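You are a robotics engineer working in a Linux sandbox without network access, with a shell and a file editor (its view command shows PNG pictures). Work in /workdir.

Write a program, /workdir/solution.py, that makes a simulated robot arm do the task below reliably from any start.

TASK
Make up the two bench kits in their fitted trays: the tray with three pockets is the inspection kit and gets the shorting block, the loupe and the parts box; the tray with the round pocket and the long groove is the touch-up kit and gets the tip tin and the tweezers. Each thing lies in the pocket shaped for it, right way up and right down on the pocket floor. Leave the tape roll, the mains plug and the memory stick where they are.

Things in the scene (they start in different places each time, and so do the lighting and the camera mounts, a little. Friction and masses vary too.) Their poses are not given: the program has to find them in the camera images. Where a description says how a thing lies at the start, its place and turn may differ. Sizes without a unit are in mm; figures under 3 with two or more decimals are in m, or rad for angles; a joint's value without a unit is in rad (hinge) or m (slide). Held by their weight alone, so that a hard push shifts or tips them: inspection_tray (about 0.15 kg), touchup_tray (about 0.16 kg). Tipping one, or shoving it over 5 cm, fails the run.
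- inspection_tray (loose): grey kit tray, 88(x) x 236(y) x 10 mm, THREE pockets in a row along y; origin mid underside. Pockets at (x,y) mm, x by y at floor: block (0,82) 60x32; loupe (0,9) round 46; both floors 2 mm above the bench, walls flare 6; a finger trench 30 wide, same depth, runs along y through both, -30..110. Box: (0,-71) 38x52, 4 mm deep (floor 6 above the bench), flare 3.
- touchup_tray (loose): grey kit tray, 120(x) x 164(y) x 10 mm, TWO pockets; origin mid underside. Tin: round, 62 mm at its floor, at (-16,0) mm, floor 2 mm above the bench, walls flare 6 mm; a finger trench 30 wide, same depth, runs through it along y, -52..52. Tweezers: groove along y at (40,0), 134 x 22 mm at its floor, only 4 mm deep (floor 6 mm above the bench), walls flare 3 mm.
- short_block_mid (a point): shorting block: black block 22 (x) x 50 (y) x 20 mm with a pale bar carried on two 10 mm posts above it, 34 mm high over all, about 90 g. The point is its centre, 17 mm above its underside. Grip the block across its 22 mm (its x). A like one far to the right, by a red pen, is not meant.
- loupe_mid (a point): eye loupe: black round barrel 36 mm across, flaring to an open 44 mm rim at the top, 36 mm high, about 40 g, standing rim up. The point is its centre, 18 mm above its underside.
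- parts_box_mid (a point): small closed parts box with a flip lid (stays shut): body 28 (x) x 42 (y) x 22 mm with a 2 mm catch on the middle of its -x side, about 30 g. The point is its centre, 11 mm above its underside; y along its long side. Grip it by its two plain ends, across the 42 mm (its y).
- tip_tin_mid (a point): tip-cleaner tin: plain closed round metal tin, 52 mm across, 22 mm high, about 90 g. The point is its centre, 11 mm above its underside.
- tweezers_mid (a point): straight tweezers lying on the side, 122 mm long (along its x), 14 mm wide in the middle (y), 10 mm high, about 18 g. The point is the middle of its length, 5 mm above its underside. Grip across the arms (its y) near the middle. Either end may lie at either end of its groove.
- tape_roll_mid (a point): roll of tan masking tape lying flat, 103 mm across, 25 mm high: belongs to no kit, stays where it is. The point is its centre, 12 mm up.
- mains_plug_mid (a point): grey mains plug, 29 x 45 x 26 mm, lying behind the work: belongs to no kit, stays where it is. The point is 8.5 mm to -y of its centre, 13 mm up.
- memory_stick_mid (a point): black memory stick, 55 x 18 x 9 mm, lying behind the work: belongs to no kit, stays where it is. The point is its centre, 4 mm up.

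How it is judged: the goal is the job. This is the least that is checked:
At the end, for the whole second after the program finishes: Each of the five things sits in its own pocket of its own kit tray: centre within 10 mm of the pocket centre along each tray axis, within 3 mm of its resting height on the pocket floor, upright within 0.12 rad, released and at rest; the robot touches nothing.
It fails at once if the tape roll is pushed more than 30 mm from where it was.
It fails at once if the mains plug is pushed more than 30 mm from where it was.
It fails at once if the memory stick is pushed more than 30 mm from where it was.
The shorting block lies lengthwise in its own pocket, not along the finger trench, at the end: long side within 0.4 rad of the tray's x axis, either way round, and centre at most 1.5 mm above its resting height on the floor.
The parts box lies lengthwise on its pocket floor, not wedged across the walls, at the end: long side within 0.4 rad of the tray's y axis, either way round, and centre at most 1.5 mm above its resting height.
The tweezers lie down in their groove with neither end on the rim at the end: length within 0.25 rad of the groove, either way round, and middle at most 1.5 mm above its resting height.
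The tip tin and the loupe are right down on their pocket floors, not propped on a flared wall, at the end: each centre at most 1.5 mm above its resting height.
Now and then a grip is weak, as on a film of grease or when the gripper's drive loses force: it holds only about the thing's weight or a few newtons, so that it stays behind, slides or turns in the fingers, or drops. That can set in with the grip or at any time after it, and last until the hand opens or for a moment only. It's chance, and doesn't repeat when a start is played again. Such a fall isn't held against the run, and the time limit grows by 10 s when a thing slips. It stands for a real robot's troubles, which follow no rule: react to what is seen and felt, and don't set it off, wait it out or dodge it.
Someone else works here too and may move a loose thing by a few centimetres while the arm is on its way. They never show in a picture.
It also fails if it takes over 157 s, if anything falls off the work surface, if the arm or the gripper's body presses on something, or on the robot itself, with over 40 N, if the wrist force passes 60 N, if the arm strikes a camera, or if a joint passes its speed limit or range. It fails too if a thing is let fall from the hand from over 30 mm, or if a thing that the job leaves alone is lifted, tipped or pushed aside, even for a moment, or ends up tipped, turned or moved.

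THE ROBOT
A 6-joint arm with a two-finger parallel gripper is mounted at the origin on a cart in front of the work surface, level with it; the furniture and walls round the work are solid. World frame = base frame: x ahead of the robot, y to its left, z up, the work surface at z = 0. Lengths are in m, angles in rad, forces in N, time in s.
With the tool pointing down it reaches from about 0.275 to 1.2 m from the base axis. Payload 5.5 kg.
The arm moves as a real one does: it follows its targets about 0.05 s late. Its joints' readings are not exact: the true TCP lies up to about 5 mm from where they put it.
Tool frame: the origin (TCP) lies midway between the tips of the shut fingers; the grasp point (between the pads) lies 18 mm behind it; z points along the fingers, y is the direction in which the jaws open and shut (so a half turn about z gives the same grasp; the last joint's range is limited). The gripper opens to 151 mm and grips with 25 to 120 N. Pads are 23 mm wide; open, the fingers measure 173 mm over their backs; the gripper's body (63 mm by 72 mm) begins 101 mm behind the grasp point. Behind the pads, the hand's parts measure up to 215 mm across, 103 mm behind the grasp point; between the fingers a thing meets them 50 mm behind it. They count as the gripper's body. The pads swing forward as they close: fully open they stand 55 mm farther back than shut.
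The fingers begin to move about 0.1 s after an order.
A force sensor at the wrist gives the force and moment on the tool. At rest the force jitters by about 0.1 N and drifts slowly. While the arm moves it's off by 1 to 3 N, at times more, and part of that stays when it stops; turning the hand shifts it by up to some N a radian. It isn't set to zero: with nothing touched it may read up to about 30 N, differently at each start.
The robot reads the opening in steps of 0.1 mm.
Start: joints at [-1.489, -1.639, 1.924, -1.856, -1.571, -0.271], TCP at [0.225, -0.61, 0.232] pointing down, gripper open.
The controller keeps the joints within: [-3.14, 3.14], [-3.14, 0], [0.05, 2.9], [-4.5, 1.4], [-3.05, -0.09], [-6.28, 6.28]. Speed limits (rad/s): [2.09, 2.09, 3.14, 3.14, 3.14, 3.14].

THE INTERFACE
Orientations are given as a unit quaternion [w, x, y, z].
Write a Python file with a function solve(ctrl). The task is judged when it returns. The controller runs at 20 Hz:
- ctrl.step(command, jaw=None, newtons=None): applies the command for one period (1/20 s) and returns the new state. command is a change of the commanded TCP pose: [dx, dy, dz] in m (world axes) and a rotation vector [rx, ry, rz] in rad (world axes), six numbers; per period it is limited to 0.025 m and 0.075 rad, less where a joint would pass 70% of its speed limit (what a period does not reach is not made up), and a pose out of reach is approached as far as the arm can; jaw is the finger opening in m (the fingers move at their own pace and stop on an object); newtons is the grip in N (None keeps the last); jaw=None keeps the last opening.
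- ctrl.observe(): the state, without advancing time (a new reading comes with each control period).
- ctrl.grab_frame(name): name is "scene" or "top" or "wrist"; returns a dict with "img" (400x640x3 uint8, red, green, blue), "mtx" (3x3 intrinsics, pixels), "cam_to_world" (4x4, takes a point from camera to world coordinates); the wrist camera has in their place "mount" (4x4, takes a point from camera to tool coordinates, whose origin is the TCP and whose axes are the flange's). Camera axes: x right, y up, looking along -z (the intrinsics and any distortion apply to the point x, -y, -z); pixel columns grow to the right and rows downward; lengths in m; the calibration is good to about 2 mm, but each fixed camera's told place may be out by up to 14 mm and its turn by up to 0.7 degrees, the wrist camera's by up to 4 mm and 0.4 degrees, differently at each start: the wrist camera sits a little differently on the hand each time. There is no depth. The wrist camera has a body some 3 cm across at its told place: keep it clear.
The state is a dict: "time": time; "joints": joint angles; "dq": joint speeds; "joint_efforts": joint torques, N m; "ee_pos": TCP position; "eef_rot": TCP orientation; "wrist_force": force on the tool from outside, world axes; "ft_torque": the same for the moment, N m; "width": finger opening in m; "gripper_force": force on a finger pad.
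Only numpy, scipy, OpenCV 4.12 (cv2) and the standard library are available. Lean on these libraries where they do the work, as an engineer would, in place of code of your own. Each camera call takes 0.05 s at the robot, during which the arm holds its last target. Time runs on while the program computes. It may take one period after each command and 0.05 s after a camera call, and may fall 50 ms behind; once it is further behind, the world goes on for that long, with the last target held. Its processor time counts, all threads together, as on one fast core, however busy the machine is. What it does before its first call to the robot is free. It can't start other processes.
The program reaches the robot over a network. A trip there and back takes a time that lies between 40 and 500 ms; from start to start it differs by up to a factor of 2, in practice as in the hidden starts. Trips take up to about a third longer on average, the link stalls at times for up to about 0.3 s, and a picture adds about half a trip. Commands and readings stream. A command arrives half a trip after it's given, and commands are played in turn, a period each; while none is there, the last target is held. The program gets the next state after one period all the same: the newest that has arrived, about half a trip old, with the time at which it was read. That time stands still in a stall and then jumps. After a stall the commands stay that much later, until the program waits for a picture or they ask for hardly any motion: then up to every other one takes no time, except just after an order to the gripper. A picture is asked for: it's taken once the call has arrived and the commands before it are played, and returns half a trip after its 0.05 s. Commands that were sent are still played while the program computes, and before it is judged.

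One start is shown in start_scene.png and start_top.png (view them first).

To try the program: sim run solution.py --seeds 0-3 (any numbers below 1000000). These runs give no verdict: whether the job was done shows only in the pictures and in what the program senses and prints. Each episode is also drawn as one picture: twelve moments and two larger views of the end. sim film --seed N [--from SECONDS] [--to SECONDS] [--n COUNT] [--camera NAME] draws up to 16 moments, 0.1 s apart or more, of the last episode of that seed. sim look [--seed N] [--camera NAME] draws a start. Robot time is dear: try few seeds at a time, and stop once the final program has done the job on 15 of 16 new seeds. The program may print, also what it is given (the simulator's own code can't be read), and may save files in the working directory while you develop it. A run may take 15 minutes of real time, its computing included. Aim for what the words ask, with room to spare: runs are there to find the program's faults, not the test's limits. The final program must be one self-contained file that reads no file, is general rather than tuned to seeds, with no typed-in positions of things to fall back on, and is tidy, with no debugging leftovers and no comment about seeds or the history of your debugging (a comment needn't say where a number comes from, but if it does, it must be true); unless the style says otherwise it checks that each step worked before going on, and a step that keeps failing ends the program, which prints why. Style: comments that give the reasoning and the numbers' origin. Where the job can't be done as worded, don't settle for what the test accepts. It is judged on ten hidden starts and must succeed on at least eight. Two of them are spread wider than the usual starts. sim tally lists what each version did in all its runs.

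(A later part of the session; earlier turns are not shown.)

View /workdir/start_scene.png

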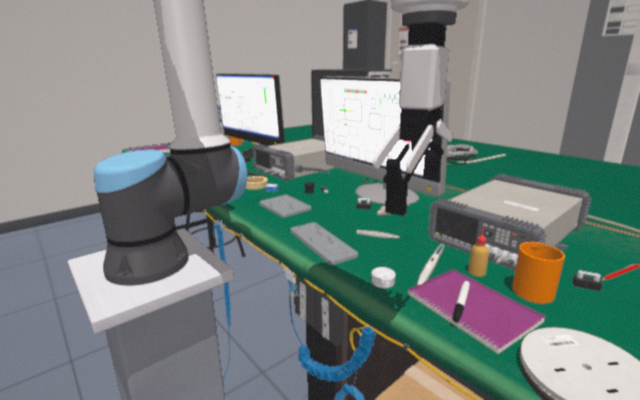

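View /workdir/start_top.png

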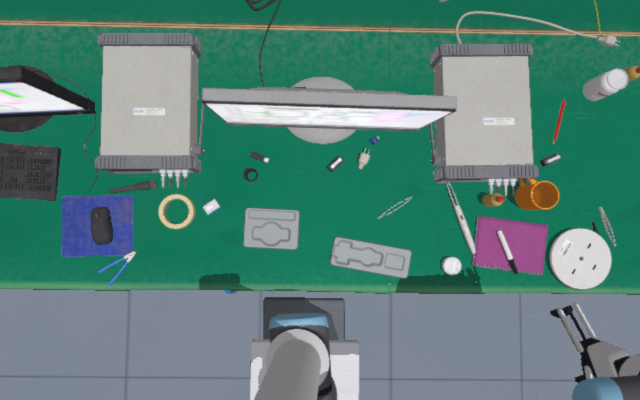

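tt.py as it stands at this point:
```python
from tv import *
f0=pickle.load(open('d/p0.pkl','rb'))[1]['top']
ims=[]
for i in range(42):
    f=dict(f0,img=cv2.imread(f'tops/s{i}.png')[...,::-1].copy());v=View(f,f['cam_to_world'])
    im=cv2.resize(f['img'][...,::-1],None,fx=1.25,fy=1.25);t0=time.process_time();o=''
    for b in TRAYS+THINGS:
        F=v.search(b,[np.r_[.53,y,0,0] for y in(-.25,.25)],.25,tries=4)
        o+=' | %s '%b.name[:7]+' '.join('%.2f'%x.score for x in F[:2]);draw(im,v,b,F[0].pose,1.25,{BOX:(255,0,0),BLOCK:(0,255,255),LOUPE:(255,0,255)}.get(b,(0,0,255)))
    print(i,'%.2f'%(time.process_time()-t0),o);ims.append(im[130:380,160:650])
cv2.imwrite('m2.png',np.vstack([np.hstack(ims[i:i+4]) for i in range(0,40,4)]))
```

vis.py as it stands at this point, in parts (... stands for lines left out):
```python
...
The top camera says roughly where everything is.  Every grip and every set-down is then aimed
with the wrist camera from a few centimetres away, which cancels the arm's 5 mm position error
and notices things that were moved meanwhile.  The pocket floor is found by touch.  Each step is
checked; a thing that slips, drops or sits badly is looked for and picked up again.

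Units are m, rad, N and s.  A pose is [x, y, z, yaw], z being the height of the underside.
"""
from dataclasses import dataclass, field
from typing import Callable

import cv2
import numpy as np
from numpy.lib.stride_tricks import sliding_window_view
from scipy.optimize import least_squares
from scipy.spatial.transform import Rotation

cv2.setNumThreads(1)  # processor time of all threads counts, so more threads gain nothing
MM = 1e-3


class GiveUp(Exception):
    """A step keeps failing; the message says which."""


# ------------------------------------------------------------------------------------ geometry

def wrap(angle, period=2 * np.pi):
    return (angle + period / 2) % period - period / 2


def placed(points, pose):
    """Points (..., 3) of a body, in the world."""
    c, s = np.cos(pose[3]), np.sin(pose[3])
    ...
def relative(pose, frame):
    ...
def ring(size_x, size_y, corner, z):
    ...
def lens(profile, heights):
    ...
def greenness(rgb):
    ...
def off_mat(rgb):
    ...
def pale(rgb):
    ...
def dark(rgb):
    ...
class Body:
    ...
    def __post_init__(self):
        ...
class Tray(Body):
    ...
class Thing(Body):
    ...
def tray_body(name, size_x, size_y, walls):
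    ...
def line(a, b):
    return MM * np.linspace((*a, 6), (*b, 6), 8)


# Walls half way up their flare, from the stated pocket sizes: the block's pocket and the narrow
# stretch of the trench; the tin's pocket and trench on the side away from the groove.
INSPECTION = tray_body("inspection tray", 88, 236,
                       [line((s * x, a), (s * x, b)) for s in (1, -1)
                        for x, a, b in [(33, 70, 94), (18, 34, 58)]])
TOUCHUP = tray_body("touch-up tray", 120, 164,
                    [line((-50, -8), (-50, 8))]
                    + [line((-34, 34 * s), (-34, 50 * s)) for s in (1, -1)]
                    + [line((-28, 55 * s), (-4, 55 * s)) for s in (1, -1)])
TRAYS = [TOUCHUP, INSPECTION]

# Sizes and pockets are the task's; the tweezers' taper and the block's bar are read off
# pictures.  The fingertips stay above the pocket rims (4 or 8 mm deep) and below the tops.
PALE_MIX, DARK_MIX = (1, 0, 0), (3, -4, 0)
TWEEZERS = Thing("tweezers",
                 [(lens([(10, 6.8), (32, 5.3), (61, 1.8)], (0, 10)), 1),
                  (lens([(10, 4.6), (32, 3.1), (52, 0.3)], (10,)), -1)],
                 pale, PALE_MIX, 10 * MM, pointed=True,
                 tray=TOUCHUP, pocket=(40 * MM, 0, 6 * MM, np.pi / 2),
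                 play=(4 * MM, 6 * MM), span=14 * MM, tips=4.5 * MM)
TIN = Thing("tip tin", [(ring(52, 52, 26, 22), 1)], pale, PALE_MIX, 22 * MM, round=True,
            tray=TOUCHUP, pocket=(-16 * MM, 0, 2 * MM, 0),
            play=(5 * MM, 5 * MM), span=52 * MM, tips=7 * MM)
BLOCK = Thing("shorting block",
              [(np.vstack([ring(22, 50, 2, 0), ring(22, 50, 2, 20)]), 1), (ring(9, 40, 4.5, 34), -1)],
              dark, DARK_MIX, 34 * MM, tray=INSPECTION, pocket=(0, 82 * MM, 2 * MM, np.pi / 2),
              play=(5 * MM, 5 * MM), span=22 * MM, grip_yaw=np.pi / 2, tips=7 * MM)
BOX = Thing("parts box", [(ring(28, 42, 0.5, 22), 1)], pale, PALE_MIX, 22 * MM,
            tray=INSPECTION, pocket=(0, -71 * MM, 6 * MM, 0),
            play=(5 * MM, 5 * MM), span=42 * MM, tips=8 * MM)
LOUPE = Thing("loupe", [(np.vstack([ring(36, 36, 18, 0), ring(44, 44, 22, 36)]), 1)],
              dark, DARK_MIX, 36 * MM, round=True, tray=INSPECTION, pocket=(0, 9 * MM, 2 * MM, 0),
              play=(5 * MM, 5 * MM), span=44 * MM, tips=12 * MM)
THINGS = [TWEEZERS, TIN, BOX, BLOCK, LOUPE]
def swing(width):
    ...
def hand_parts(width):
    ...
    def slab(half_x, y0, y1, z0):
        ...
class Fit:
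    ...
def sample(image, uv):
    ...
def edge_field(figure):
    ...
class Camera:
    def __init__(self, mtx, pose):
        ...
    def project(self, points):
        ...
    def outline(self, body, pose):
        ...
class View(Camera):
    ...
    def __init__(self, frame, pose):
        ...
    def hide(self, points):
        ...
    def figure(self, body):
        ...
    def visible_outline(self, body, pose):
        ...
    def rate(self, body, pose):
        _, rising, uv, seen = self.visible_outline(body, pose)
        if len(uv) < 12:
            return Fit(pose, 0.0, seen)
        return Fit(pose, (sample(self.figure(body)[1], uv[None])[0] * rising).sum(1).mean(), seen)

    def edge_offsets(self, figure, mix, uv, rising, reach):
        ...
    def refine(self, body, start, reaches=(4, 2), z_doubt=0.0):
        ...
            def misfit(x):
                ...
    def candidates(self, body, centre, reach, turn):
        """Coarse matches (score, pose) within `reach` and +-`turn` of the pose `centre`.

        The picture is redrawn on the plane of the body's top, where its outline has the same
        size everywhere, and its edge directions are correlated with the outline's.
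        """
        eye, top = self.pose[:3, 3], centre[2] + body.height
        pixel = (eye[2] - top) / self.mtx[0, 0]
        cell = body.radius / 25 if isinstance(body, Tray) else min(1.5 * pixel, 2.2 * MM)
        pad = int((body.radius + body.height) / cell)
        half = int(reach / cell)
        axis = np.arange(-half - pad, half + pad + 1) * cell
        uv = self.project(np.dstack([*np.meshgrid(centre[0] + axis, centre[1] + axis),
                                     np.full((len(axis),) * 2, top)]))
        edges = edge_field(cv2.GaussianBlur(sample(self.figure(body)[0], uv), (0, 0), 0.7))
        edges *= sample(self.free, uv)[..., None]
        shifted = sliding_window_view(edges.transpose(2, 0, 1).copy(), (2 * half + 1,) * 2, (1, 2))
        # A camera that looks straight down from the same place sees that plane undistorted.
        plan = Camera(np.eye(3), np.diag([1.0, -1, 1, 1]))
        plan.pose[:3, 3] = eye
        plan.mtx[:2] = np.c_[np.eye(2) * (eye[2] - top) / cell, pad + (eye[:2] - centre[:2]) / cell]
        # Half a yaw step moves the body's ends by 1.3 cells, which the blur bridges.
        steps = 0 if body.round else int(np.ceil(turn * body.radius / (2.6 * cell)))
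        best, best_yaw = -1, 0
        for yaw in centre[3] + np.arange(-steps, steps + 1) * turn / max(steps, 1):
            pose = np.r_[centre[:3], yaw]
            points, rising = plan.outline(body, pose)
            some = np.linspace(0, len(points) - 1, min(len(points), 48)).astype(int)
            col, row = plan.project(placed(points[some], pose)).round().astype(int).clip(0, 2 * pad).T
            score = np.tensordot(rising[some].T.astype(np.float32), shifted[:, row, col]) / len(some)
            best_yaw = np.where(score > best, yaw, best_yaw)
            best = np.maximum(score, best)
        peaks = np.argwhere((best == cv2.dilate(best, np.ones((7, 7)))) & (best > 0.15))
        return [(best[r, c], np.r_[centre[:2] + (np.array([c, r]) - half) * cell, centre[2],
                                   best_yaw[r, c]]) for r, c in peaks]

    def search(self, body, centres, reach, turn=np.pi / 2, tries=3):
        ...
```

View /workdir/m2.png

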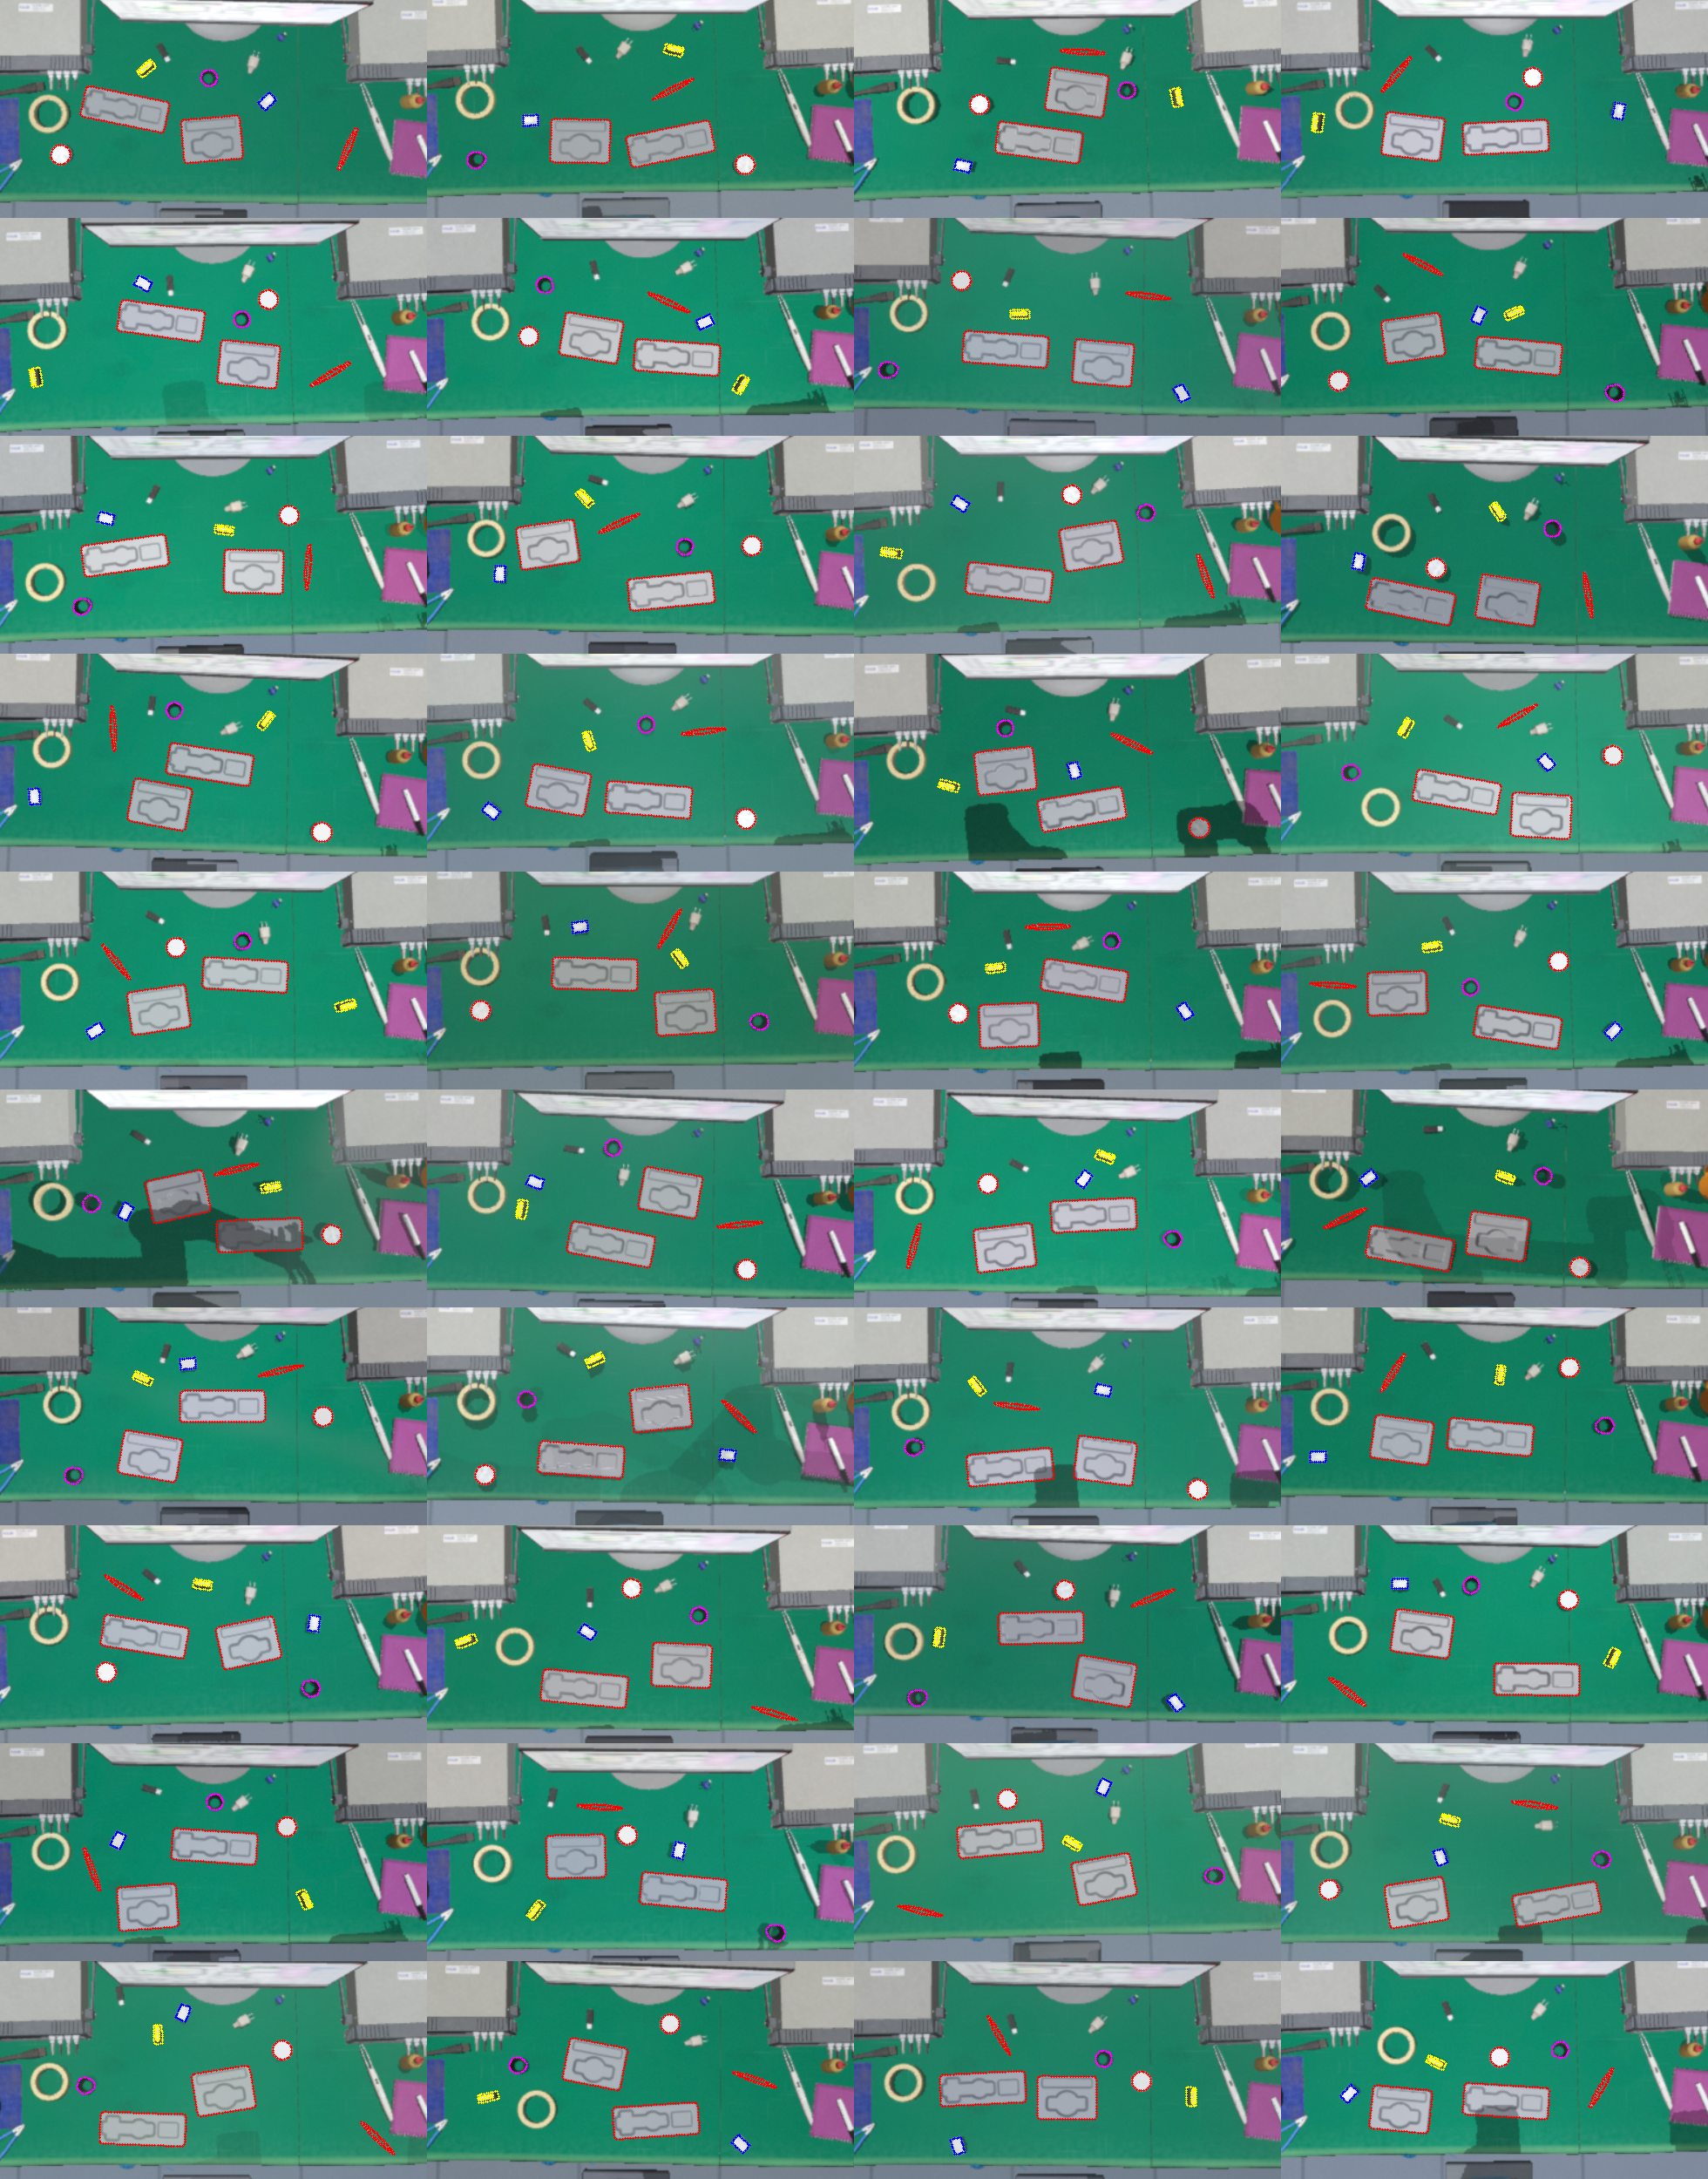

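```bash
cd /workdir; python3 - <<'E'
s=open('vis.py').read()
def rep(a,b):
    global s
    assert a in s,a
    s=s.replace(a,b)
rep("score = np.tensordot(rising[some].T.astype(np.float32), shifted[:, row, col]) / len(some)",
    "weights = (rising[some] / len(some)).astype(np.float32)\n            score = np.einsum(\"pc,cpij->ij\", weights, shifted[:, row, col])")
rep("""        return Fit(pose, (sample(self.figure(body)[1], uv[None])[0] * rising).sum(1).mean(), seen)
""","""        figure, edges = self.figure(body)
        agreement = (sample(edges, uv[None])[0] * rising).sum(1)
        offset, _ = self.edge_offsets(figure, body.mix, uv, rising, 3)
        # An edge that runs the right way but 2 px off counts half: it may be a pocket's wall.
        return Fit(pose, np.mean(agreement / (1 + (offset / 2) ** 4)), seen)
""")
rep("from dataclasses import dataclass, field","from dataclasses import dataclass")
rep("from scipy.optimize","from scipy.ndimage import convolve1d\nfrom scipy.optimize")
rep("""

# ------------------------------------------------------------------------------------ geometry""","""

class Slipped(Exception):
    \"\"\"The thing is not in the hand as it should be; another try may well work.\"\"\"


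# ------------------------------------------------------------------------------------ geometry""")
rep("tips=12 * MM","tips=22 * MM")
rep("grip_yaw=np.pi / 2, tips=7 * MM","grip_yaw=np.pi / 2, tips=9 * MM")
rep("span=52 * MM, tips=7 * MM","span=52 * MM, tips=9 * MM")
open('vis.py','w').write(s)
E
cat > job.py <<'E'


class WristMount:
    """Where the wrist camera really sits, found from the fingertips in its own pictures.

    Shift and roll are solved for.  The rest of the told turn's error (0.4 degrees) acts like a
    shift at the fingertips' distance, which is where all aiming is done.
    """
    DOUBT = np.array([3 * MM, 3 * MM, 3 * MM, 0.005])
    # A pad's front edge and the visible end of its tip in the tool frame, set so that this
    # calibration agrees with one from many views of the trays and a touch of the bench.
    FRONT, TIP = 11.3 * MM, -2 * MM

    def __init__(self):
        self.error, self.edges = np.zeros(4), []

    def pose(self, told, error=None):
        error = self.error if error is None else error
        pose = told.copy()
        pose[:3, :3] = told[:3, :3] @ Rotation.from_rotvec([0, 0, error[3]]).as_matrix()
        pose[:3, 3] += error[:3]
        return pose

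    def learn(self, frame, width):
        z, points, rising = self.TIP - swing(width), [], []
        for side in (1, -1):  # the picture's right is the tool's +y, its top the tool's +x
            points += [(self.FRONT, side * (width / 2 + y), z) for y in np.linspace(6, 9, 5) * MM]
            points += [(x, side * width / 2, z) for x in np.linspace(-6, 6, 5) * MM]
            rising += [(0, 1)] * 5 + [(side, 0)] * 5
        points, rising = np.array(points), np.array(rising, float)
        view = View(frame, None)
        figure = dark(view.rgb)
        for reach in (2,) if self.edges else (9, 4, 2):
            view.pose = self.pose(frame["mount"])
            uv = view.project(points)
            offset, found = view.edge_offsets(figure, DARK_MIX, uv, rising, reach)
            fresh = np.c_[points, uv + offset[:, None] * rising, rising][found]
            edges = np.vstack([fresh, *self.edges])

            def misfit(x):
                view.pose = self.pose(frame["mount"], x * self.DOUBT)
                miss = ((view.project(edges[:, :3]) - edges[:, 3:5]) * edges[:, 5:]).sum(1)
                return np.r_[miss, 0.5 * x]

            self.error = self.DOUBT * least_squares(misfit, self.error / self.DOUBT, loss="cauchy",
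                                                    f_scale=reach / 4, ftol=1e-3).x
        self.edges.append(fresh)


# -------------------------------------------------------------------------------------- motion

PERIOD = 0.05
TRAVEL = 0.35    # m/s; at the nearest things (0.35 m) joint 1 then turns at half its limit
CARRY = 0.18     # m/s; a thing that drops at this speed has too little energy to topple
VERTICAL = 0.10  # m/s
TURN = 1.2       # rad/s; the controller allows 1.5
GRIP = 25        # N, the gripper's least, and 25 times the heaviest thing's weight
TIME_LIMIT = 157


class Arm:
    """Moves the hand, always pointing down.  Its yaw is the direction of the wrist camera."""

    def __init__(self, ctrl):
        self.ctrl, self.state = ctrl, ctrl.observe()
        self.jaw = self.state["width"]
        self.target = self.reported(0.0)

    def tool(self):
        pose = np.eye(4)
        pose[:3, :3] = Rotation.from_quat(self.state["eef_rot"], scalar_first=True).as_matrix()
        pose[:3, 3] = self.state["ee_pos"]
        return pose

    def reported(self, near_yaw):
        tool = self.tool()
        return np.r_[tool[:3, 3], near_yaw + wrap(np.arctan2(tool[1, 0], tool[0, 0]) - near_yaw)]

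    def step(self, change=np.zeros(4)):
        self.state = self.ctrl.step([*change[:3], 0, 0, change[3]], jaw=self.jaw, newtons=GRIP)
        self.target = self.target + change

    def move(self, waypoints, speed=TRAVEL, alarm=None):
        """Pass through the waypoints; brake and return False if `alarm()` goes off."""
        corners = np.vstack([self.target, *waypoints])
        legs = np.diff(corners, axis=0)
        times = np.cumsum(np.r_[0, np.max([np.hypot(*legs[:, :2].T) / speed, abs(legs[:, 3]) / TURN,
                                           abs(legs[:, 2]) / VERTICAL], axis=0) + 1e-6])
        ticks = np.arange(-3, times[-1] / PERIOD + 4) * PERIOD
        path = np.column_stack([np.interp(ticks, times, c) for c in corners.T])
        # Smoothing the speed over 0.35 s rounds the corners and keeps under 2 m/s^2.
        window = np.hanning(9)[1:-1]
        for change in convolve1d(np.diff(path, axis=0), window / window.sum(), axis=0, mode="constant"):
            self.step(change)
            if alarm and alarm():
                for share in (0.8, 0.6, 0.4, 0.2):
                    self.step(share * change)
                return False
        return True

    def at_height(self, z):
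        return np.r_[self.target[:2], z, self.target[3]]

    def wait(self, done, what):
        """Hold still until `done()`.  4 s covers the slowest link, a stall and a full stroke."""
        for _ in range(int(4 / PERIOD)):
            if done():
                return
            self.step()
        raise GiveUp(f"waited in vain for {what}")

    def open(self, width):
        self.jaw = width
        self.wait(lambda: abs(self.state["width"] - width) < 0.5 * MM, "the fingers to open")

    def close(self):
        """Shut the fingers and return the opening at which they stop."""
        start, self.jaw, readings = self.state["width"], 0.0, []

        def stopped():
            readings.append((self.state["time"], self.state["width"]))
            now, width = readings[-1]
            earlier = [w for t, w in readings if t <= now - 0.15]
            begun = width < start - 1 * MM or self.state["gripper_force"] > 5
            return begun and earlier and abs(earlier[-1] - width) < 0.3 * MM

        self.wait(stopped, "the fingers to close")
        return self.state["width"]

    def feel_down(self, lowest):
        """Creep down until the hand feels support; return that height, or None at `lowest`.

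        Bench contact is stiff (45 N/mm, measured) and readings are late.  So the target never
        leads the newest reading by more than 0.7 mm: about 30 N at worst, even in a stall.
        """
        self.wait(lambda: self.state["ee_pos"][2] < self.target[2] + 0.3 * MM
                  or self.state["wrist_force"][2] > self.free_force + 6, "the arm to arrive")
        forces = [self.state["wrist_force"][2]]
        while True:
            z, force = self.state["ee_pos"][2], self.state["wrist_force"][2]
            if force > min(np.median(forces) + 3, self.free_force + 6):
                self.step(np.r_[0, 0, z + 0.2 * MM - self.target[2], 0])
                return z
            if z < lowest or len(forces) > 15 / PERIOD:
                return None
            forces.append(force)
            self.step(np.r_[0, 0, np.clip(z - 0.7 * MM - self.target[2], -0.3 * MM, 0), 0])

    def picture(self, camera):
        self.step()
        self.step()  # the arm follows one period late
        frame = self.ctrl.grab_frame(camera)
        self.state = self.ctrl.observe()
        self.free_force = self.state["wrist_force"][2]  # pictures are taken touching nothing
        # What a joint speed limit cuts from a command is not made up: adopt the real pose.
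        reported = self.reported(self.target[3])
        if np.any(abs(reported - self.target) > (1.5 * MM, 1.5 * MM, 1.5 * MM, 0.01)):
            self.target = reported
        return frame


# ------------------------------------------------------------------------------- room to move

# Fixed furniture that stands higher than the fingers, as (x0, x1, y0, y1), measured in the top
# and wrist pictures: the monitor, the left instrument and its leads, the right instrument, and
# the bottle and mug in front of that.
MONITOR_X = 0.765
FURNITURE = np.array([(MONITOR_X, 1.2, -0.4, 0.3), (0.645, 1.2, 0.30, 0.7), (0.60, 1.2, 0.345, 0.7),
                      (0.615, 1.2, -0.8, -0.355), (0.53, 1.2, -0.8, -0.51)])
CLUTTER_HEIGHT = 30 * MM  # whatever else lies on the mat; the tape and plug are 25 and 26 mm
CELL, MAP_ORIGIN, MAP_SHAPE = 2 * MM, np.array([0.25, -0.6]), (600, 280)


def cells(points):
    return (points[..., :2] - MAP_ORIGIN) / CELL


def footprint(body, pose):
    return cv2.convexHull(cells(placed(body.parts[0][0], pose)).round().astype(np.int32))


def furniture_gap(hands, opening):
    """Least distance from the furniture to the finger links, for each of the hand poses."""
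    # The links reach 38 mm beyond the pads and are 50 mm thick.
    links = ring(50, opening / MM + 76, 12, 0)
    points = np.array([placed(links, hand)[:, :2] for hand in hands])[:, :, None]
    outside = np.maximum(FURNITURE[:, ::2] - points, points - FURNITURE[:, 1::2])
    gaps = np.linalg.norm(np.maximum(outside, 0), axis=-1) + np.minimum(outside.max(-1), 0)
    return gaps.min(axis=(1, 2))


def hand_yaws(yaw, period):
    """The equivalent yaws that keep the camera on the robot's side, away from the monitor."""
    yaws = yaw + period * np.arange(-round(4 * np.pi / period), round(4 * np.pi / period))
    return yaws[abs(yaws + np.pi) < np.pi / 2 + 0.3]


# ------------------------------------------------------------------------------------- the job

VIEW = 75 * MM    # height of the hand for a first look and for travel: over everything loose
HOVER = 14 * MM   # a carried thing's clearance; low, so that a drop does not tumble it
PARK = np.array([0.30, -0.50, 0.20, -np.pi])  # leaves the top camera's view of the mat free
GOOD = 0.6        # outline score that counts as found


class Job:
    def __init__(self, ctrl):
        self.arm, self.mount = Arm(ctrl), WristMount()
        self.poses = {}      # latest estimate for each body
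        self.heights = []    # (x, y, z) of the bench as the arm reports it
        self.top_shift = np.zeros(4)
        self.clutter = None

    def say(self, text):
        print(f"{self.arm.state['time']:6.1f} s  {text}")

    # ---- what is where

    def bench(self, pose):
        """Height of the bench in the arm's terms: the nearest measurements count most."""
        if not self.heights:
            return 0.0
        known = np.array(self.heights)
        return np.average(known[:, 2], weights=1 / (((known[:, :2] - pose[:2]) ** 2).sum(1) + 0.05 ** 2))

    def pocket(self, thing):
        tray = self.poses[thing.tray]
        return np.r_[placed(np.array(thing.pocket[:3]), tray), tray[3] + thing.pocket[3]]

    def off_pocket(self, thing, pose):
        """Offset from the pocket's centre along the tray's axes, and the turn from its line."""
        offset = relative(pose, self.poses[thing.tray]) - thing.pocket
        return offset[:2], 0.0 if thing.round else wrap(offset[3], np.pi)

    def seated(self, thing, pose):
        """Within the pocket's floor, so that no wall can prop it up."""
        offset, turn = self.off_pocket(thing, pose)
        return np.all(abs(offset) < np.array(thing.play) - 0.5 * MM) and abs(turn) < 0.1

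    def tray_under(self, thing, pose):
        for tray in TRAYS:
            if cv2.intersectConvexConvex(footprint(thing, pose), footprint(tray, self.poses[tray]))[0] > 4:
                return tray
        return None

    def resting(self, thing, pose):
        """The pose at the height of what is under it; a guess if that is a tray's uneven top."""
        if self.seated(thing, pose):
            z = self.pocket(thing)[2]
        else:
            z = self.bench(pose) + (6 * MM if self.tray_under(thing, pose) else 0)
        return np.r_[pose[:2], z, pose[3]]

    def height_map(self, without):
        heights = self.clutter * np.float32(CLUTTER_HEIGHT)
        for body in TRAYS + THINGS:
            if body is not without:
                pose = self.poses[body]
                cv2.fillConvexPoly(heights, footprint(body, pose),
                                   pose[2] - self.bench(pose) + body.height)
        return heights

    # ---- looking

    def look(self):
        frame = self.arm.picture("wrist")
        width, tool = self.arm.state["width"], self.arm.tool()
        if self.arm.jaw > 0 and len(self.mount.edges) < 4:
            self.mount.learn(frame, width)
        view = View(frame, tool @ self.mount.pose(frame["mount"]))
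        for part in hand_parts(width):
            view.hide(part @ tool[:3, :3].T + tool[:3, 3])
        return view

    @staticmethod
    def search_bench(view, body):
        """Best match anywhere on the free stretch of mat between the instruments."""
        fits = view.search(body, [np.r_[0.53, y, 0, 0] for y in (-0.22, 0.27)], 0.25, tries=4)
        if not fits or fits[0].score < 0.4:
            raise GiveUp(f"the top camera does not see the {body.name}")
        return fits[0].pose

    def survey(self):
        """Find everything from above, then measure the trays and the bench from close by."""
        frame = self.arm.picture("top")
        top = View(frame, frame["cam_to_world"])
        # Plainest first: each find is hidden, so that it cannot pass for a later one.
        for body in TRAYS + [TIN, BOX, LOUPE, BLOCK, TWEEZERS]:
            pose = self.search_bench(top, body)
            if body in TRAYS:  # the outline fits both ways round; the shaded walls only one
                pose = min((pose, pose + (0, 0, 0, np.pi)), key=lambda p: np.log(
                    sample(top.rgb, top.project(placed(body.walls, p))[None]) + 1).mean())
            self.poses[body] = pose
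            top.hide(placed(body.parts[0][0], pose))

        shifts = []
        self.arm.jaw = 0.09  # a wide gap between the fingertips gives the mount's depth
        for tray in sorted(TRAYS, key=lambda t: self.poses[t][1]):
            told = self.poses[tray]
            # Beyond the tray, so that all of it shows; its known size then gives the height.
            self.arm.move([np.r_[min(told[0] + 0.06, 0.63), told[1], 0.10, -np.pi]], TRAVEL)
            self.arm.open(0.09)
            view = self.look()
            self.find_tray(view, tray, 0.08)
            self.poses[tray] = view.refine(tray, self.poses[tray], (2, 2), z_doubt=10 * MM).pose
            self.heights.append(self.poses[tray][:3])
            shifts.append((self.poses[tray] - told)[:2])
        # The top camera's error is the same for both trays, unless someone has moved one.
        agree = np.linalg.norm(shifts[0] - shifts[1]) < 10 * MM
        self.top_shift[:2] = np.mean(shifts, 0) if agree else min(shifts, key=np.linalg.norm)
        for thing in THINGS:
            self.poses[thing] = self.resting(thing, self.poses[thing] + self.top_shift)
        grid = np.dstack([*np.meshgrid(np.arange(MAP_SHAPE[1]), np.arange(MAP_SHAPE[0]))])
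        points = np.dstack([grid * CELL + MAP_ORIGIN - self.top_shift[:2], np.full(MAP_SHAPE, 0.01)])
        self.clutter = sample(np.uint8(greenness(top.rgb) < 0.12) * top.free, top.project(points))
        self.clutter[:, :int((0.33 - MAP_ORIGIN[0]) / CELL)] = 0  # the bench's edge and the floor

    def find_tray(self, view, tray, reach=0.06):
        """Update the tray's pose, and that of what lies in it."""
        before = self.poses[tray]
        fit = view.refine(tray, before)
        if fit.score < 0.85:
            fit = max([fit, *view.search(tray, [before], reach, turn=0.5)], key=lambda f: f.score)
        if fit.score < GOOD or fit.seen < 0.2:
            raise GiveUp(f"the {tray.name} is not where it was (score {fit.score:.2f})")
        inside = [t for t in THINGS if t.tray is tray and self.seated(t, self.poses[t])]
        self.poses[tray] = fit.pose
        for thing in inside:
            offset = relative(self.poses[thing], before)
            self.poses[thing] = np.r_[placed(offset[:3], fit.pose), offset[3] + fit.pose[3]]

    def find(self, view, thing, reach, tiles=((0, 0),)):
        """Update the thing's pose if this view shows it within `reach` of where it was."""
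        before = self.poses[thing]
        fit = view.refine(thing, before)
        if fit.score < 0.8 or fit.seen < 0.5:
            centres = [before + (2 * reach * i, 2 * reach * j, 0, 0) for i, j in tiles]
            fit = max([fit, *view.search(thing, centres, reach)],
                      key=lambda f: f.score * min(1, f.seen / 0.5))
        if fit.score * min(1, fit.seen / 0.5) < GOOD:
            return False
        self.poses[thing] = view.refine(thing, self.resting(thing, fit.pose), (3, 2)).pose
        return True

    def look_at(self, thing):
        """Look from above where the thing is thought to be."""
        pose = self.poses[thing]
        yaw, opening = self.plan_grip(thing)
        if self.seated(thing, pose):
            yaw = min(hand_yaws(self.pocket(thing)[3] + thing.grip_yaw, np.pi),
                      key=lambda a: abs(a - self.arm.target[3]))
        self.travel(np.r_[pose[:2], self.bench(pose) + VIEW, yaw], opening)
        view = self.look()
        if self.tray_under(thing, pose) is thing.tray:
            self.find_tray(view, thing.tray)
        return self.find(view, thing, 0.06)

    def locate(self, thing):
        """Find the thing with the wrist camera, searching ever wider if need be."""
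        if self.look_at(thing):
            return
        self.say(f"{thing.name}: not where expected, looking from higher up")
        x, y = self.poses[thing][:2]
        self.travel(np.r_[min(x + 0.06, 0.62), y, 0.16, -np.pi], 0.06)
        tiles = [(i, j) for i in (-0.5, 0.5) for j in (-1, 0, 1)]
        if self.find(self.look(), thing, 0.06, tiles) and self.look_at(thing):
            return
        self.say(f"{thing.name}: still not seen, asking the top camera")
        self.travel(PARK, 0.06)
        frame = self.arm.picture("top")
        top = View(frame, frame["cam_to_world"])
        for other in THINGS:
            if other is not thing:
                top.hide(placed(other.parts[0][0], self.poses[other] - self.top_shift))
        self.poses[thing] = self.resting(thing, self.search_bench(top, thing) + self.top_shift)
        if not self.look_at(thing):
            raise GiveUp(f"the {thing.name} cannot be found lying right way up")

    # ---- planning

    def plan_grip(self, thing):
        """Hand yaw and opening that keep the fingers clear of the neighbours."""
        pose = self.poses[thing]
        blocked = self.height_map(thing) > pose[2] - self.bench(pose) + thing.tips - 3 * MM
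        room = cv2.distanceTransform(np.uint8(~blocked), cv2.DIST_L2, 5) * CELL
        goal = self.pocket(thing)[3] + thing.grip_yaw
        options = []
        for yaw in hand_yaws(goal, np.pi / 12) if thing.round else hand_yaws(pose[3] + thing.grip_yaw, np.pi):
            hand = np.r_[pose[:3], yaw]
            for margin in (9 * MM, 6 * MM, 4 * MM):
                opening = thing.span + 2 * margin
                # The fingers are 23 mm wide and 11 mm thick at the tip, a little more above.
                fingers = np.array([(x, s * (opening / 2 + y), 0) for s in (1, -1)
                                    for x in (-12 * MM, 0, 12 * MM) for y in (0, 7 * MM, 14 * MM)])
                gap = min(sample(room, cells(placed(fingers, hand))[None]).min(),
                          furniture_gap([hand], opening)[0])
                turning = abs(yaw - self.arm.target[3]) + abs(hand_yaws(goal, np.pi) - yaw).min()
                # Room counts up to 8 mm; a radian of turning is worth 0.5 mm of it.
                options.append((min(gap, 8 * MM) + margin / 2 - 0.5 * MM * turning, yaw, opening))
        return max(options)[1:]

    def route(self, goal, opening, thing=None):
        """Waypoints to `goal` round the furniture and, with a thing in hand, if possible round
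        whatever it could drop on; also the height of the highest obstacle on that way."""
        start = self.arm.target
        if thing:
            reach = int((max(thing.radius, thing.span / 2 + 12 * MM) + 15 * MM) / CELL)
            heights = cv2.dilate(self.height_map(thing)[::2, ::2],
                                 cv2.getStructuringElement(cv2.MORPH_ELLIPSE, (reach | 1,) * 2))
        middle = (start + goal) / 2
        across = np.r_[start[1] - goal[1], goal[0] - start[0], 0, 0]
        across /= np.linalg.norm(across) + 1e-9
        options = []
        for side in (0, 0.04, -0.04, 0.08, -0.08, 0.13, -0.13):
            via = middle + side * across
            if side and via[0] < 0.37:  # a drop there might go over the bench's edge
                continue
            hands = np.vstack([np.linspace(start, via, 15), np.linspace(via, goal, 15)])
            gaps = furniture_gap(hands, opening)
            cost = (np.linalg.norm(np.diff(hands[:, :2], axis=0), axis=1).sum()
                    + 100 * max(0, min(15 * MM, gaps[0], gaps[-1]) - gaps.min()))
            below = sample(heights, cells(hands)[None] / 2) if thing else np.zeros(1)
            options.append((cost + 8 * below.max() + 8 * below.mean(), side, via, below.max()))
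        _, _, via, highest = min(options)
        return [via, goal], float(highest)

    def travel(self, goal, opening):
        """Move the empty hand, never lower than VIEW."""
        arm = self.arm
        waypoints, _ = self.route(goal, max(opening, arm.jaw))
        safe = self.bench(arm.target) + VIEW
        if arm.target[2] < safe - 20 * MM:  # straight up first, and only then change the opening
            arm.move([arm.at_height(safe)])
        arm.jaw = opening
        if np.any(abs(goal - arm.target) > (4 * MM, 4 * MM, 4 * MM, 0.1)):
            for waypoint in waypoints:
                waypoint[2] = max(waypoint[2], min(safe, goal[2]))
            arm.move(waypoints)
        arm.open(opening)

    # ---- handling

    def pick(self, thing):
        """Grip the thing; return its pose relative to the hand, and the doubt in that height."""
        arm = self.arm
        for _ in range(4):  # just above it, look again until it stays put under the fingers
            pose = self.poses[thing]
            yaw, opening = self.plan_grip(thing)
            above = np.r_[pose[:2], pose[2] + thing.height + 10 * MM, yaw]
            if np.linalg.norm((above - arm.target)[:2]) > 12 * MM or abs(yaw - arm.target[3]) > 0.3:
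                self.travel(np.r_[pose[:2], self.bench(pose) + VIEW, yaw], opening)
            arm.jaw = opening
            arm.move([above])
            arm.open(opening)
            if not self.find(self.look(), thing, 0.06):
                raise Slipped("lost from view before the grip")
            if np.linalg.norm((self.poses[thing] - pose)[:2]) < 3 * MM:
                break
        else:
            raise Slipped("does not stay put")
        pose = self.poses[thing].copy()
        if not thing.round:
            yaw += wrap(pose[3] + thing.grip_yaw - yaw, np.pi)
        tray = self.tray_under(thing, pose)
        tips = pose[2] + thing.tips
        if tray:
            tips = max(tips, self.poses[tray][2] + tray.height + 2 * MM)
        aim = np.r_[pose[:2], arm.target[2] - 3 * MM, yaw]
        if thing is TWEEZERS:  # only 10 mm high, so the fingers' height is taken by touch
            ground = self.poses[tray][2] + tray.height if tray else self.bench(pose)
            arm.move([aim, np.r_[aim[:2], ground + 3 * MM - swing(opening), yaw]])
            touch = arm.feel_down(ground - 7 * MM - swing(opening))
            if touch is not None and not tray:
                pose[2] = touch + swing(opening)
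                tips = pose[2] + thing.tips
                self.heights.append(pose[:3])
        arm.move([np.r_[pose[:2], tips - swing(thing.span), yaw]] if thing is TWEEZERS
                 else [aim, np.r_[aim[:2], tips - swing(thing.span), yaw]])
        width = arm.close()
        if abs(width - thing.span) > 3 * MM:
            arm.open(opening)
            raise Slipped(f"the fingers shut to {width / MM:.1f} mm")
        pose[3] = yaw - thing.grip_yaw  # the pads square it up
        return relative(pose, arm.target), 5 * MM if tray else 0.0

    def in_hand(self, view, thing, grip):
        """How far the held thing seems to have shifted towards the camera; None if it is gone.

        The pads fix it sideways.  The camera sees the fingertips 21 degrees off their axis, so
        sliding down by 1 mm looks like a shift of 0.38 mm.
        """
        hand = self.arm.target
        expected = np.r_[placed(grip[:3], hand), hand[3] + grip[3]]
        fit = view.refine(thing, expected, (6, 3, 2))
        view.hide(placed(thing.parts[0][0], fit.pose))
        if fit.score < 0.4 or not self.holding(thing):
            return None
        return (relative(fit.pose, hand) - grip)[0]

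    def holding(self, thing):
        return abs(self.arm.state["width"] - thing.span) < 3 * MM

    def let_go(self, thing, grip, shift, why):
        """After a slip: lower whatever is still between the fingers, and open them."""
        arm = self.arm
        arm.picture("wrist")
        here = np.r_[arm.target[:3], arm.target[3] + grip[3]]
        if arm.state["width"] > 4 * MM:
            self.poses[thing] = self.resting(thing, here)
            arm.feel_down(self.poses[thing][2] - grip[2])
            arm.open(thing.span + 12 * MM)
        raise Slipped(why)

    def place(self, thing, grip, doubt):
        """Carry the thing to its pocket and set it down on the floor."""
        arm, depth = self.arm, -grip[2]

        def over_pocket(z, shift=0.0):
            pocket = self.pocket(thing)
            yaw = min(hand_yaws(pocket[3] + thing.grip_yaw, np.pi), key=lambda a: abs(a - arm.target[3]))
            offset = placed(np.r_[grip[0] + shift, grip[1], 0], np.r_[0, 0, 0, yaw])
            return np.r_[pocket[:2] - offset[:2], z + depth, yaw]

        def dropping():
            if self.holding(thing):
                self.poses[thing] = self.resting(thing, arm.reported(arm.target[3]) + (0, 0, 0, grip[3]))
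            return not self.holding(thing)

        def carry():
            waypoints, highest = self.route(over_pocket(0), thing.span, thing)
            for waypoint in waypoints:
                waypoint[2] = self.bench(waypoint) + highest + HOVER + doubt + depth
            return waypoints

        def check(stage):
            view = self.look()
            shift = self.in_hand(view, thing, grip)
            if shift is None or abs(shift) > 3 * MM:
                self.let_go(thing, grip, shift, f"slipped {stage}")
            return view, shift

        waypoints = carry()
        arm.move([arm.at_height(waypoints[0][2])])
        check("on lifting")
        for _ in range(4):
            if not arm.move(waypoints, CARRY, alarm=dropping):
                self.let_go(thing, grip, None, "dropped on the way")
            view, shift = check("on the way")
            self.find_tray(view, thing.tray)
            low = over_pocket(self.poses[thing.tray][2] + thing.tray.height + 6 * MM + doubt)
            error = np.linalg.norm((low - arm.target)[:2])
            if error < 4 * MM and arm.target[2] < low[2] + 12 * MM:
                break
            waypoints = (carry() if error > 10 * MM else [np.r_[low[:2], arm.target[2], low[3]]]) + [low]
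            waypoints.insert(0, arm.at_height(max(arm.target[2], waypoints[0][2])))
        else:
            raise GiveUp(f"the {thing.tray.name} does not stay put")

        # The shift may be sideways or a slide down: aim half way, and allow for the slide.
        floor = self.pocket(thing)[2]
        start = over_pocket(floor + 2 * MM + doubt + max(0, shift - 0.5 * MM) / 0.38, shift / 2)
        if not arm.move([np.r_[start[:2], arm.target[2] - 2 * MM, start[3]], start], alarm=dropping):
            self.let_go(thing, grip, None, "dropped over its pocket")
        touch = arm.feel_down(floor + depth - doubt - 4 * MM)
        self.say(f"{thing.name}: " + ("floor not felt" if touch is None else
                                      f"floor felt {(touch - depth - floor) / MM:+.1f} mm from its expected height"))
        arm.open(thing.span + 10 * MM)
        self.poses[thing] = self.pocket(thing)

    def put_away(self, thing):
        for attempt in range(6):
            self.locate(thing)
            if self.seated(thing, self.poses[thing]):
                offset, turn = self.off_pocket(thing, self.poses[thing])
                self.say(f"{thing.name}: in its pocket, {offset[0] / MM:+.1f}, {offset[1] / MM:+.1f} mm "
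                         f"and {turn:+.2f} rad off centre")
                return
            if attempt == 5:
                raise GiveUp(f"the {thing.name} is not in its pocket after five tries")
            try:
                self.place(thing, *self.pick(thing))
            except Slipped as slip:
                self.say(f"{thing.name}: {slip}")

    def doubtful(self, tray):
        """The things of this kit that a look at the whole tray does not show seated."""
        x, y = self.poses[tray][:2]
        self.travel(np.r_[min(x + 0.05, 0.63), y, 0.10, -np.pi], 0.06)
        view = self.look()
        self.find_tray(view, tray)
        return [t for t in THINGS if t.tray is tray
                and not (self.find(view, t, 0.02) and self.seated(t, self.poses[t]))]

    def run(self):
        self.survey()
        for thing in THINGS:
            self.put_away(thing)
        for tray in reversed(TRAYS):  # later work, or someone else, may have disturbed a thing
            if self.arm.state["time"] < TIME_LIMIT - 12:
                for thing in self.doubtful(tray):
                    self.put_away(thing)
        self.say("both kits are made up")


def solve(ctrl):
    job = Job(ctrl)
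    try:
        job.run()
    except GiveUp as reason:
        job.say(f"stopped: {reason}")
E
cat > harness.py <<'E'

# ---- development harness
import pickle as _pk, os as _os, time as _tm
np.set_printoptions(precision=4,suppress=True,linewidth=170)
_solve=solve
_G={'n':0,'dir':None,'job':None,'log':[]}
def _wrap(cls,name,after):
    f=getattr(cls,name)
    def g(self,*a,**k):
        r=f(self,*a,**k); after(self,r,*a,**k); return r
    setattr(cls,name,g)
def _note(t):
    with open(_G['dir']+'/log.txt','a') as f: f.write('%6.1f #%d %s\n'%(_G['job'].arm.state['time'],_G['n'],t))
def _pic(self,fr,cam):
    if _G['dir'] is None:
        import zlib
        _G['dir']='/workdir/rec/%d_%08x'%(_tm.time(),zlib.crc32(fr['mtx'].tobytes()));_os.makedirs(_G['dir']);print(_G['dir'])
    _G['n']+=1;j=_G['job']
    _pk.dump((fr,self.state,j.mount.error,{b.name:p for b,p in j.poses.items()}),open(_G['dir']+'/%03d.pkl'%_G['n'],'wb'))
    _pk.dump(_G['log'],open(_G['dir']+'/s%03d.st'%_G['n'],'wb'));_G['log']=[]
    _note('pic %s w=%.1f gf=%.1f'%(self.target,self.state['width']*1e3,self.state['gripper_force']))
_wrap(Arm,'picture',_pic)
_wrap(Arm,'step',lambda s,r,*a:_G['log'].append(np.r_[s.state['time'],s.state['ee_pos'],s.state['wrist_force'],s.state['width'],s.state['gripper_force'],s.target,s.jaw]))
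_wrap(Arm,'feel_down',lambda s,r,*a:_note('feel %s lowest %s'%(r,a)))
_wrap(Arm,'close',lambda s,r:_note('closed %.1f'%(r*1e3)))
_wrap(View,'refine',lambda s,r,b,st,*a,**k:_note('   fit %s %s sc %.2f seen %.2f moved %s'%(b.name,r.pose,r.score,r.seen,((r.pose-st)*1e3).round(1))))
_wrap(WristMount,'learn',lambda s,r,*a:_note('mount %s'%(s.error*1e3)))
_wrap(Job,'say',lambda s,r,t:_note('SAY '+t))
_wrap(Job,'in_hand',lambda s,r,*a:_note('in_hand %s'%r))
_wrap(Job,'survey',lambda s,r:print('heights',np.array(s.heights)[:,2]*1e3,'shift',s.top_shift[:2]*1e3,'mount',s.mount.error*1e3))
_wrap(Job,'__init__',lambda s,r,c:_G.update(job=s))
E
cat > build.sh <<'E'
cat vis.py job.py > solution.py; cat solution.py harness.py > dev.py
E
sh build.sh; mkdir -p rec; OMP_NUM_THREADS=1 python3 tt.py | awk '{print $1,$2,$13,$14,$15,$18,$19,$20,$23,$24,$25,$27,$28,$29,$31,$32,$33}' | head -20; time sim run dev.py --seeds 0
```

```text
0 2.21 0.70 0.45 | 0.99 0.77 | 0.97 0.69 | 0.91 0.52 | 0.97 0.62 
1 1.84 0.59 0.50 | 0.99 0.82 | 0.96 0.71 | 0.93 0.59 | 0.98 0.65 
2 1.29 0.62 0.49 | 0.99 0.80 | 0.95 0.69 | 0.84 0.40 | 0.97 0.71 
3 1.26 0.67 0.49 | 0.99 0.79 | 0.96 0.69 | 0.77 0.48 | 0.99 0.62 
4 1.25 0.71 0.71 | 0.99 0.86 | 0.95 0.69 | 0.75 0.58 | 0.98 0.65 
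5 1.58 0.67 0.45 | 0.99 0.78 | 0.96 0.68 | 0.83 0.56 | 0.98 0.66 
6 1.26 0.59 0.49 | 0.99 0.75 | 0.96 0.70 | 0.93 0.55 | 0.98 0.66 
7 1.27 0.67 0.67 | 0.99 0.55 | 0.96 0.71 | 0.95 0.60 | 0.96 0.73 
8 1.28 0.68 0.46 | 0.99 0.82 | 0.96 0.71 | 0.95 0.55 | 0.96 0.63 
9 1.27 0.64 0.49 | 0.99 0.81 | 0.96 0.68 | 0.94 0.49 | 0.96 0.67 
10 1.23 0.70 0.51 | 0.99 0.67 | 0.96 0.67 | 0.89 0.42 | 0.90 0.71 
11 1.22 0.66 0.51 | 0.99 0.80 | 0.96 0.72 | 0.94 0.46 | 0.98 0.72 
12 1.20 0.65 0.50 | 0.99 0.77 | 0.95 0.69 | 0.91 0.53 | 0.98 0.54 
13 1.30 0.58 0.41 | 0.99 0.75 | 0.96 0.69 | 0.96 0.44 | 0.98 0.53 
14 1.31 0.67 0.48 | 0.98 0.81 | 0.96 0.69 | 0.94 0.58 | 0.97 0.58 
15 1.45 0.68 0.66 | 0.99 0.80 | 0.97 0.71 | 0.89 0.52 | 0.98 0.72 
16 1.63 0.67 0.66 | 0.99 0.82 | 0.95 0.72 | 0.92 0.53 | 0.96 0.64 
17 2.01 0.62 0.47 | 0.99 0.75 | 0.97 0.71 | 0.94 0.38 | 0.97 0.59 
18 2.08 0.61 0.43 | 0.99 0.75 | 0.96 0.69 | 0.96 0.45 | 0.98 0.59 
19 1.47 0.57 0.49 | 0.99 0.67 | 0.95 0.68 | 0.92 0.49 | 0.98 0.70 
seed 0: ran (40.98 s, 0.96 s of it while the program computed)
  peaks (forces smoothed over 0.04 s; joint_speed as a share of its limit): {'wrist_N': 25.62, 'joint_speed': 0.56}
  printed:
    /workdir/rec/1799226376_772b9ace
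    heights [-4.1384 -4.3844] shift [-7.6189 -1.6236] mount [ 0.7974 -0.3388 -0.9381 -3.3525]
      12.3 s  tweezers: the fingers shut to 10.5 mm
      18.5 s  tweezers: the fingers shut to 10.5 mm
      25.0 s  tweezers: the fingers shut to 10.5 mm
      31.7 s  tweezers: the fingers shut to 10.5 mm
      38.2 s  tweezers: the fingers shut to 10.5 mm
      39.6 s  stopped: the tweezers is not in its pocket after five tries
seed 0 drawn, picture: /workdir/pics/film_4_0.png
1 run

real	2m25.125s
user	0m0.031s
sys	0m0.010s
```

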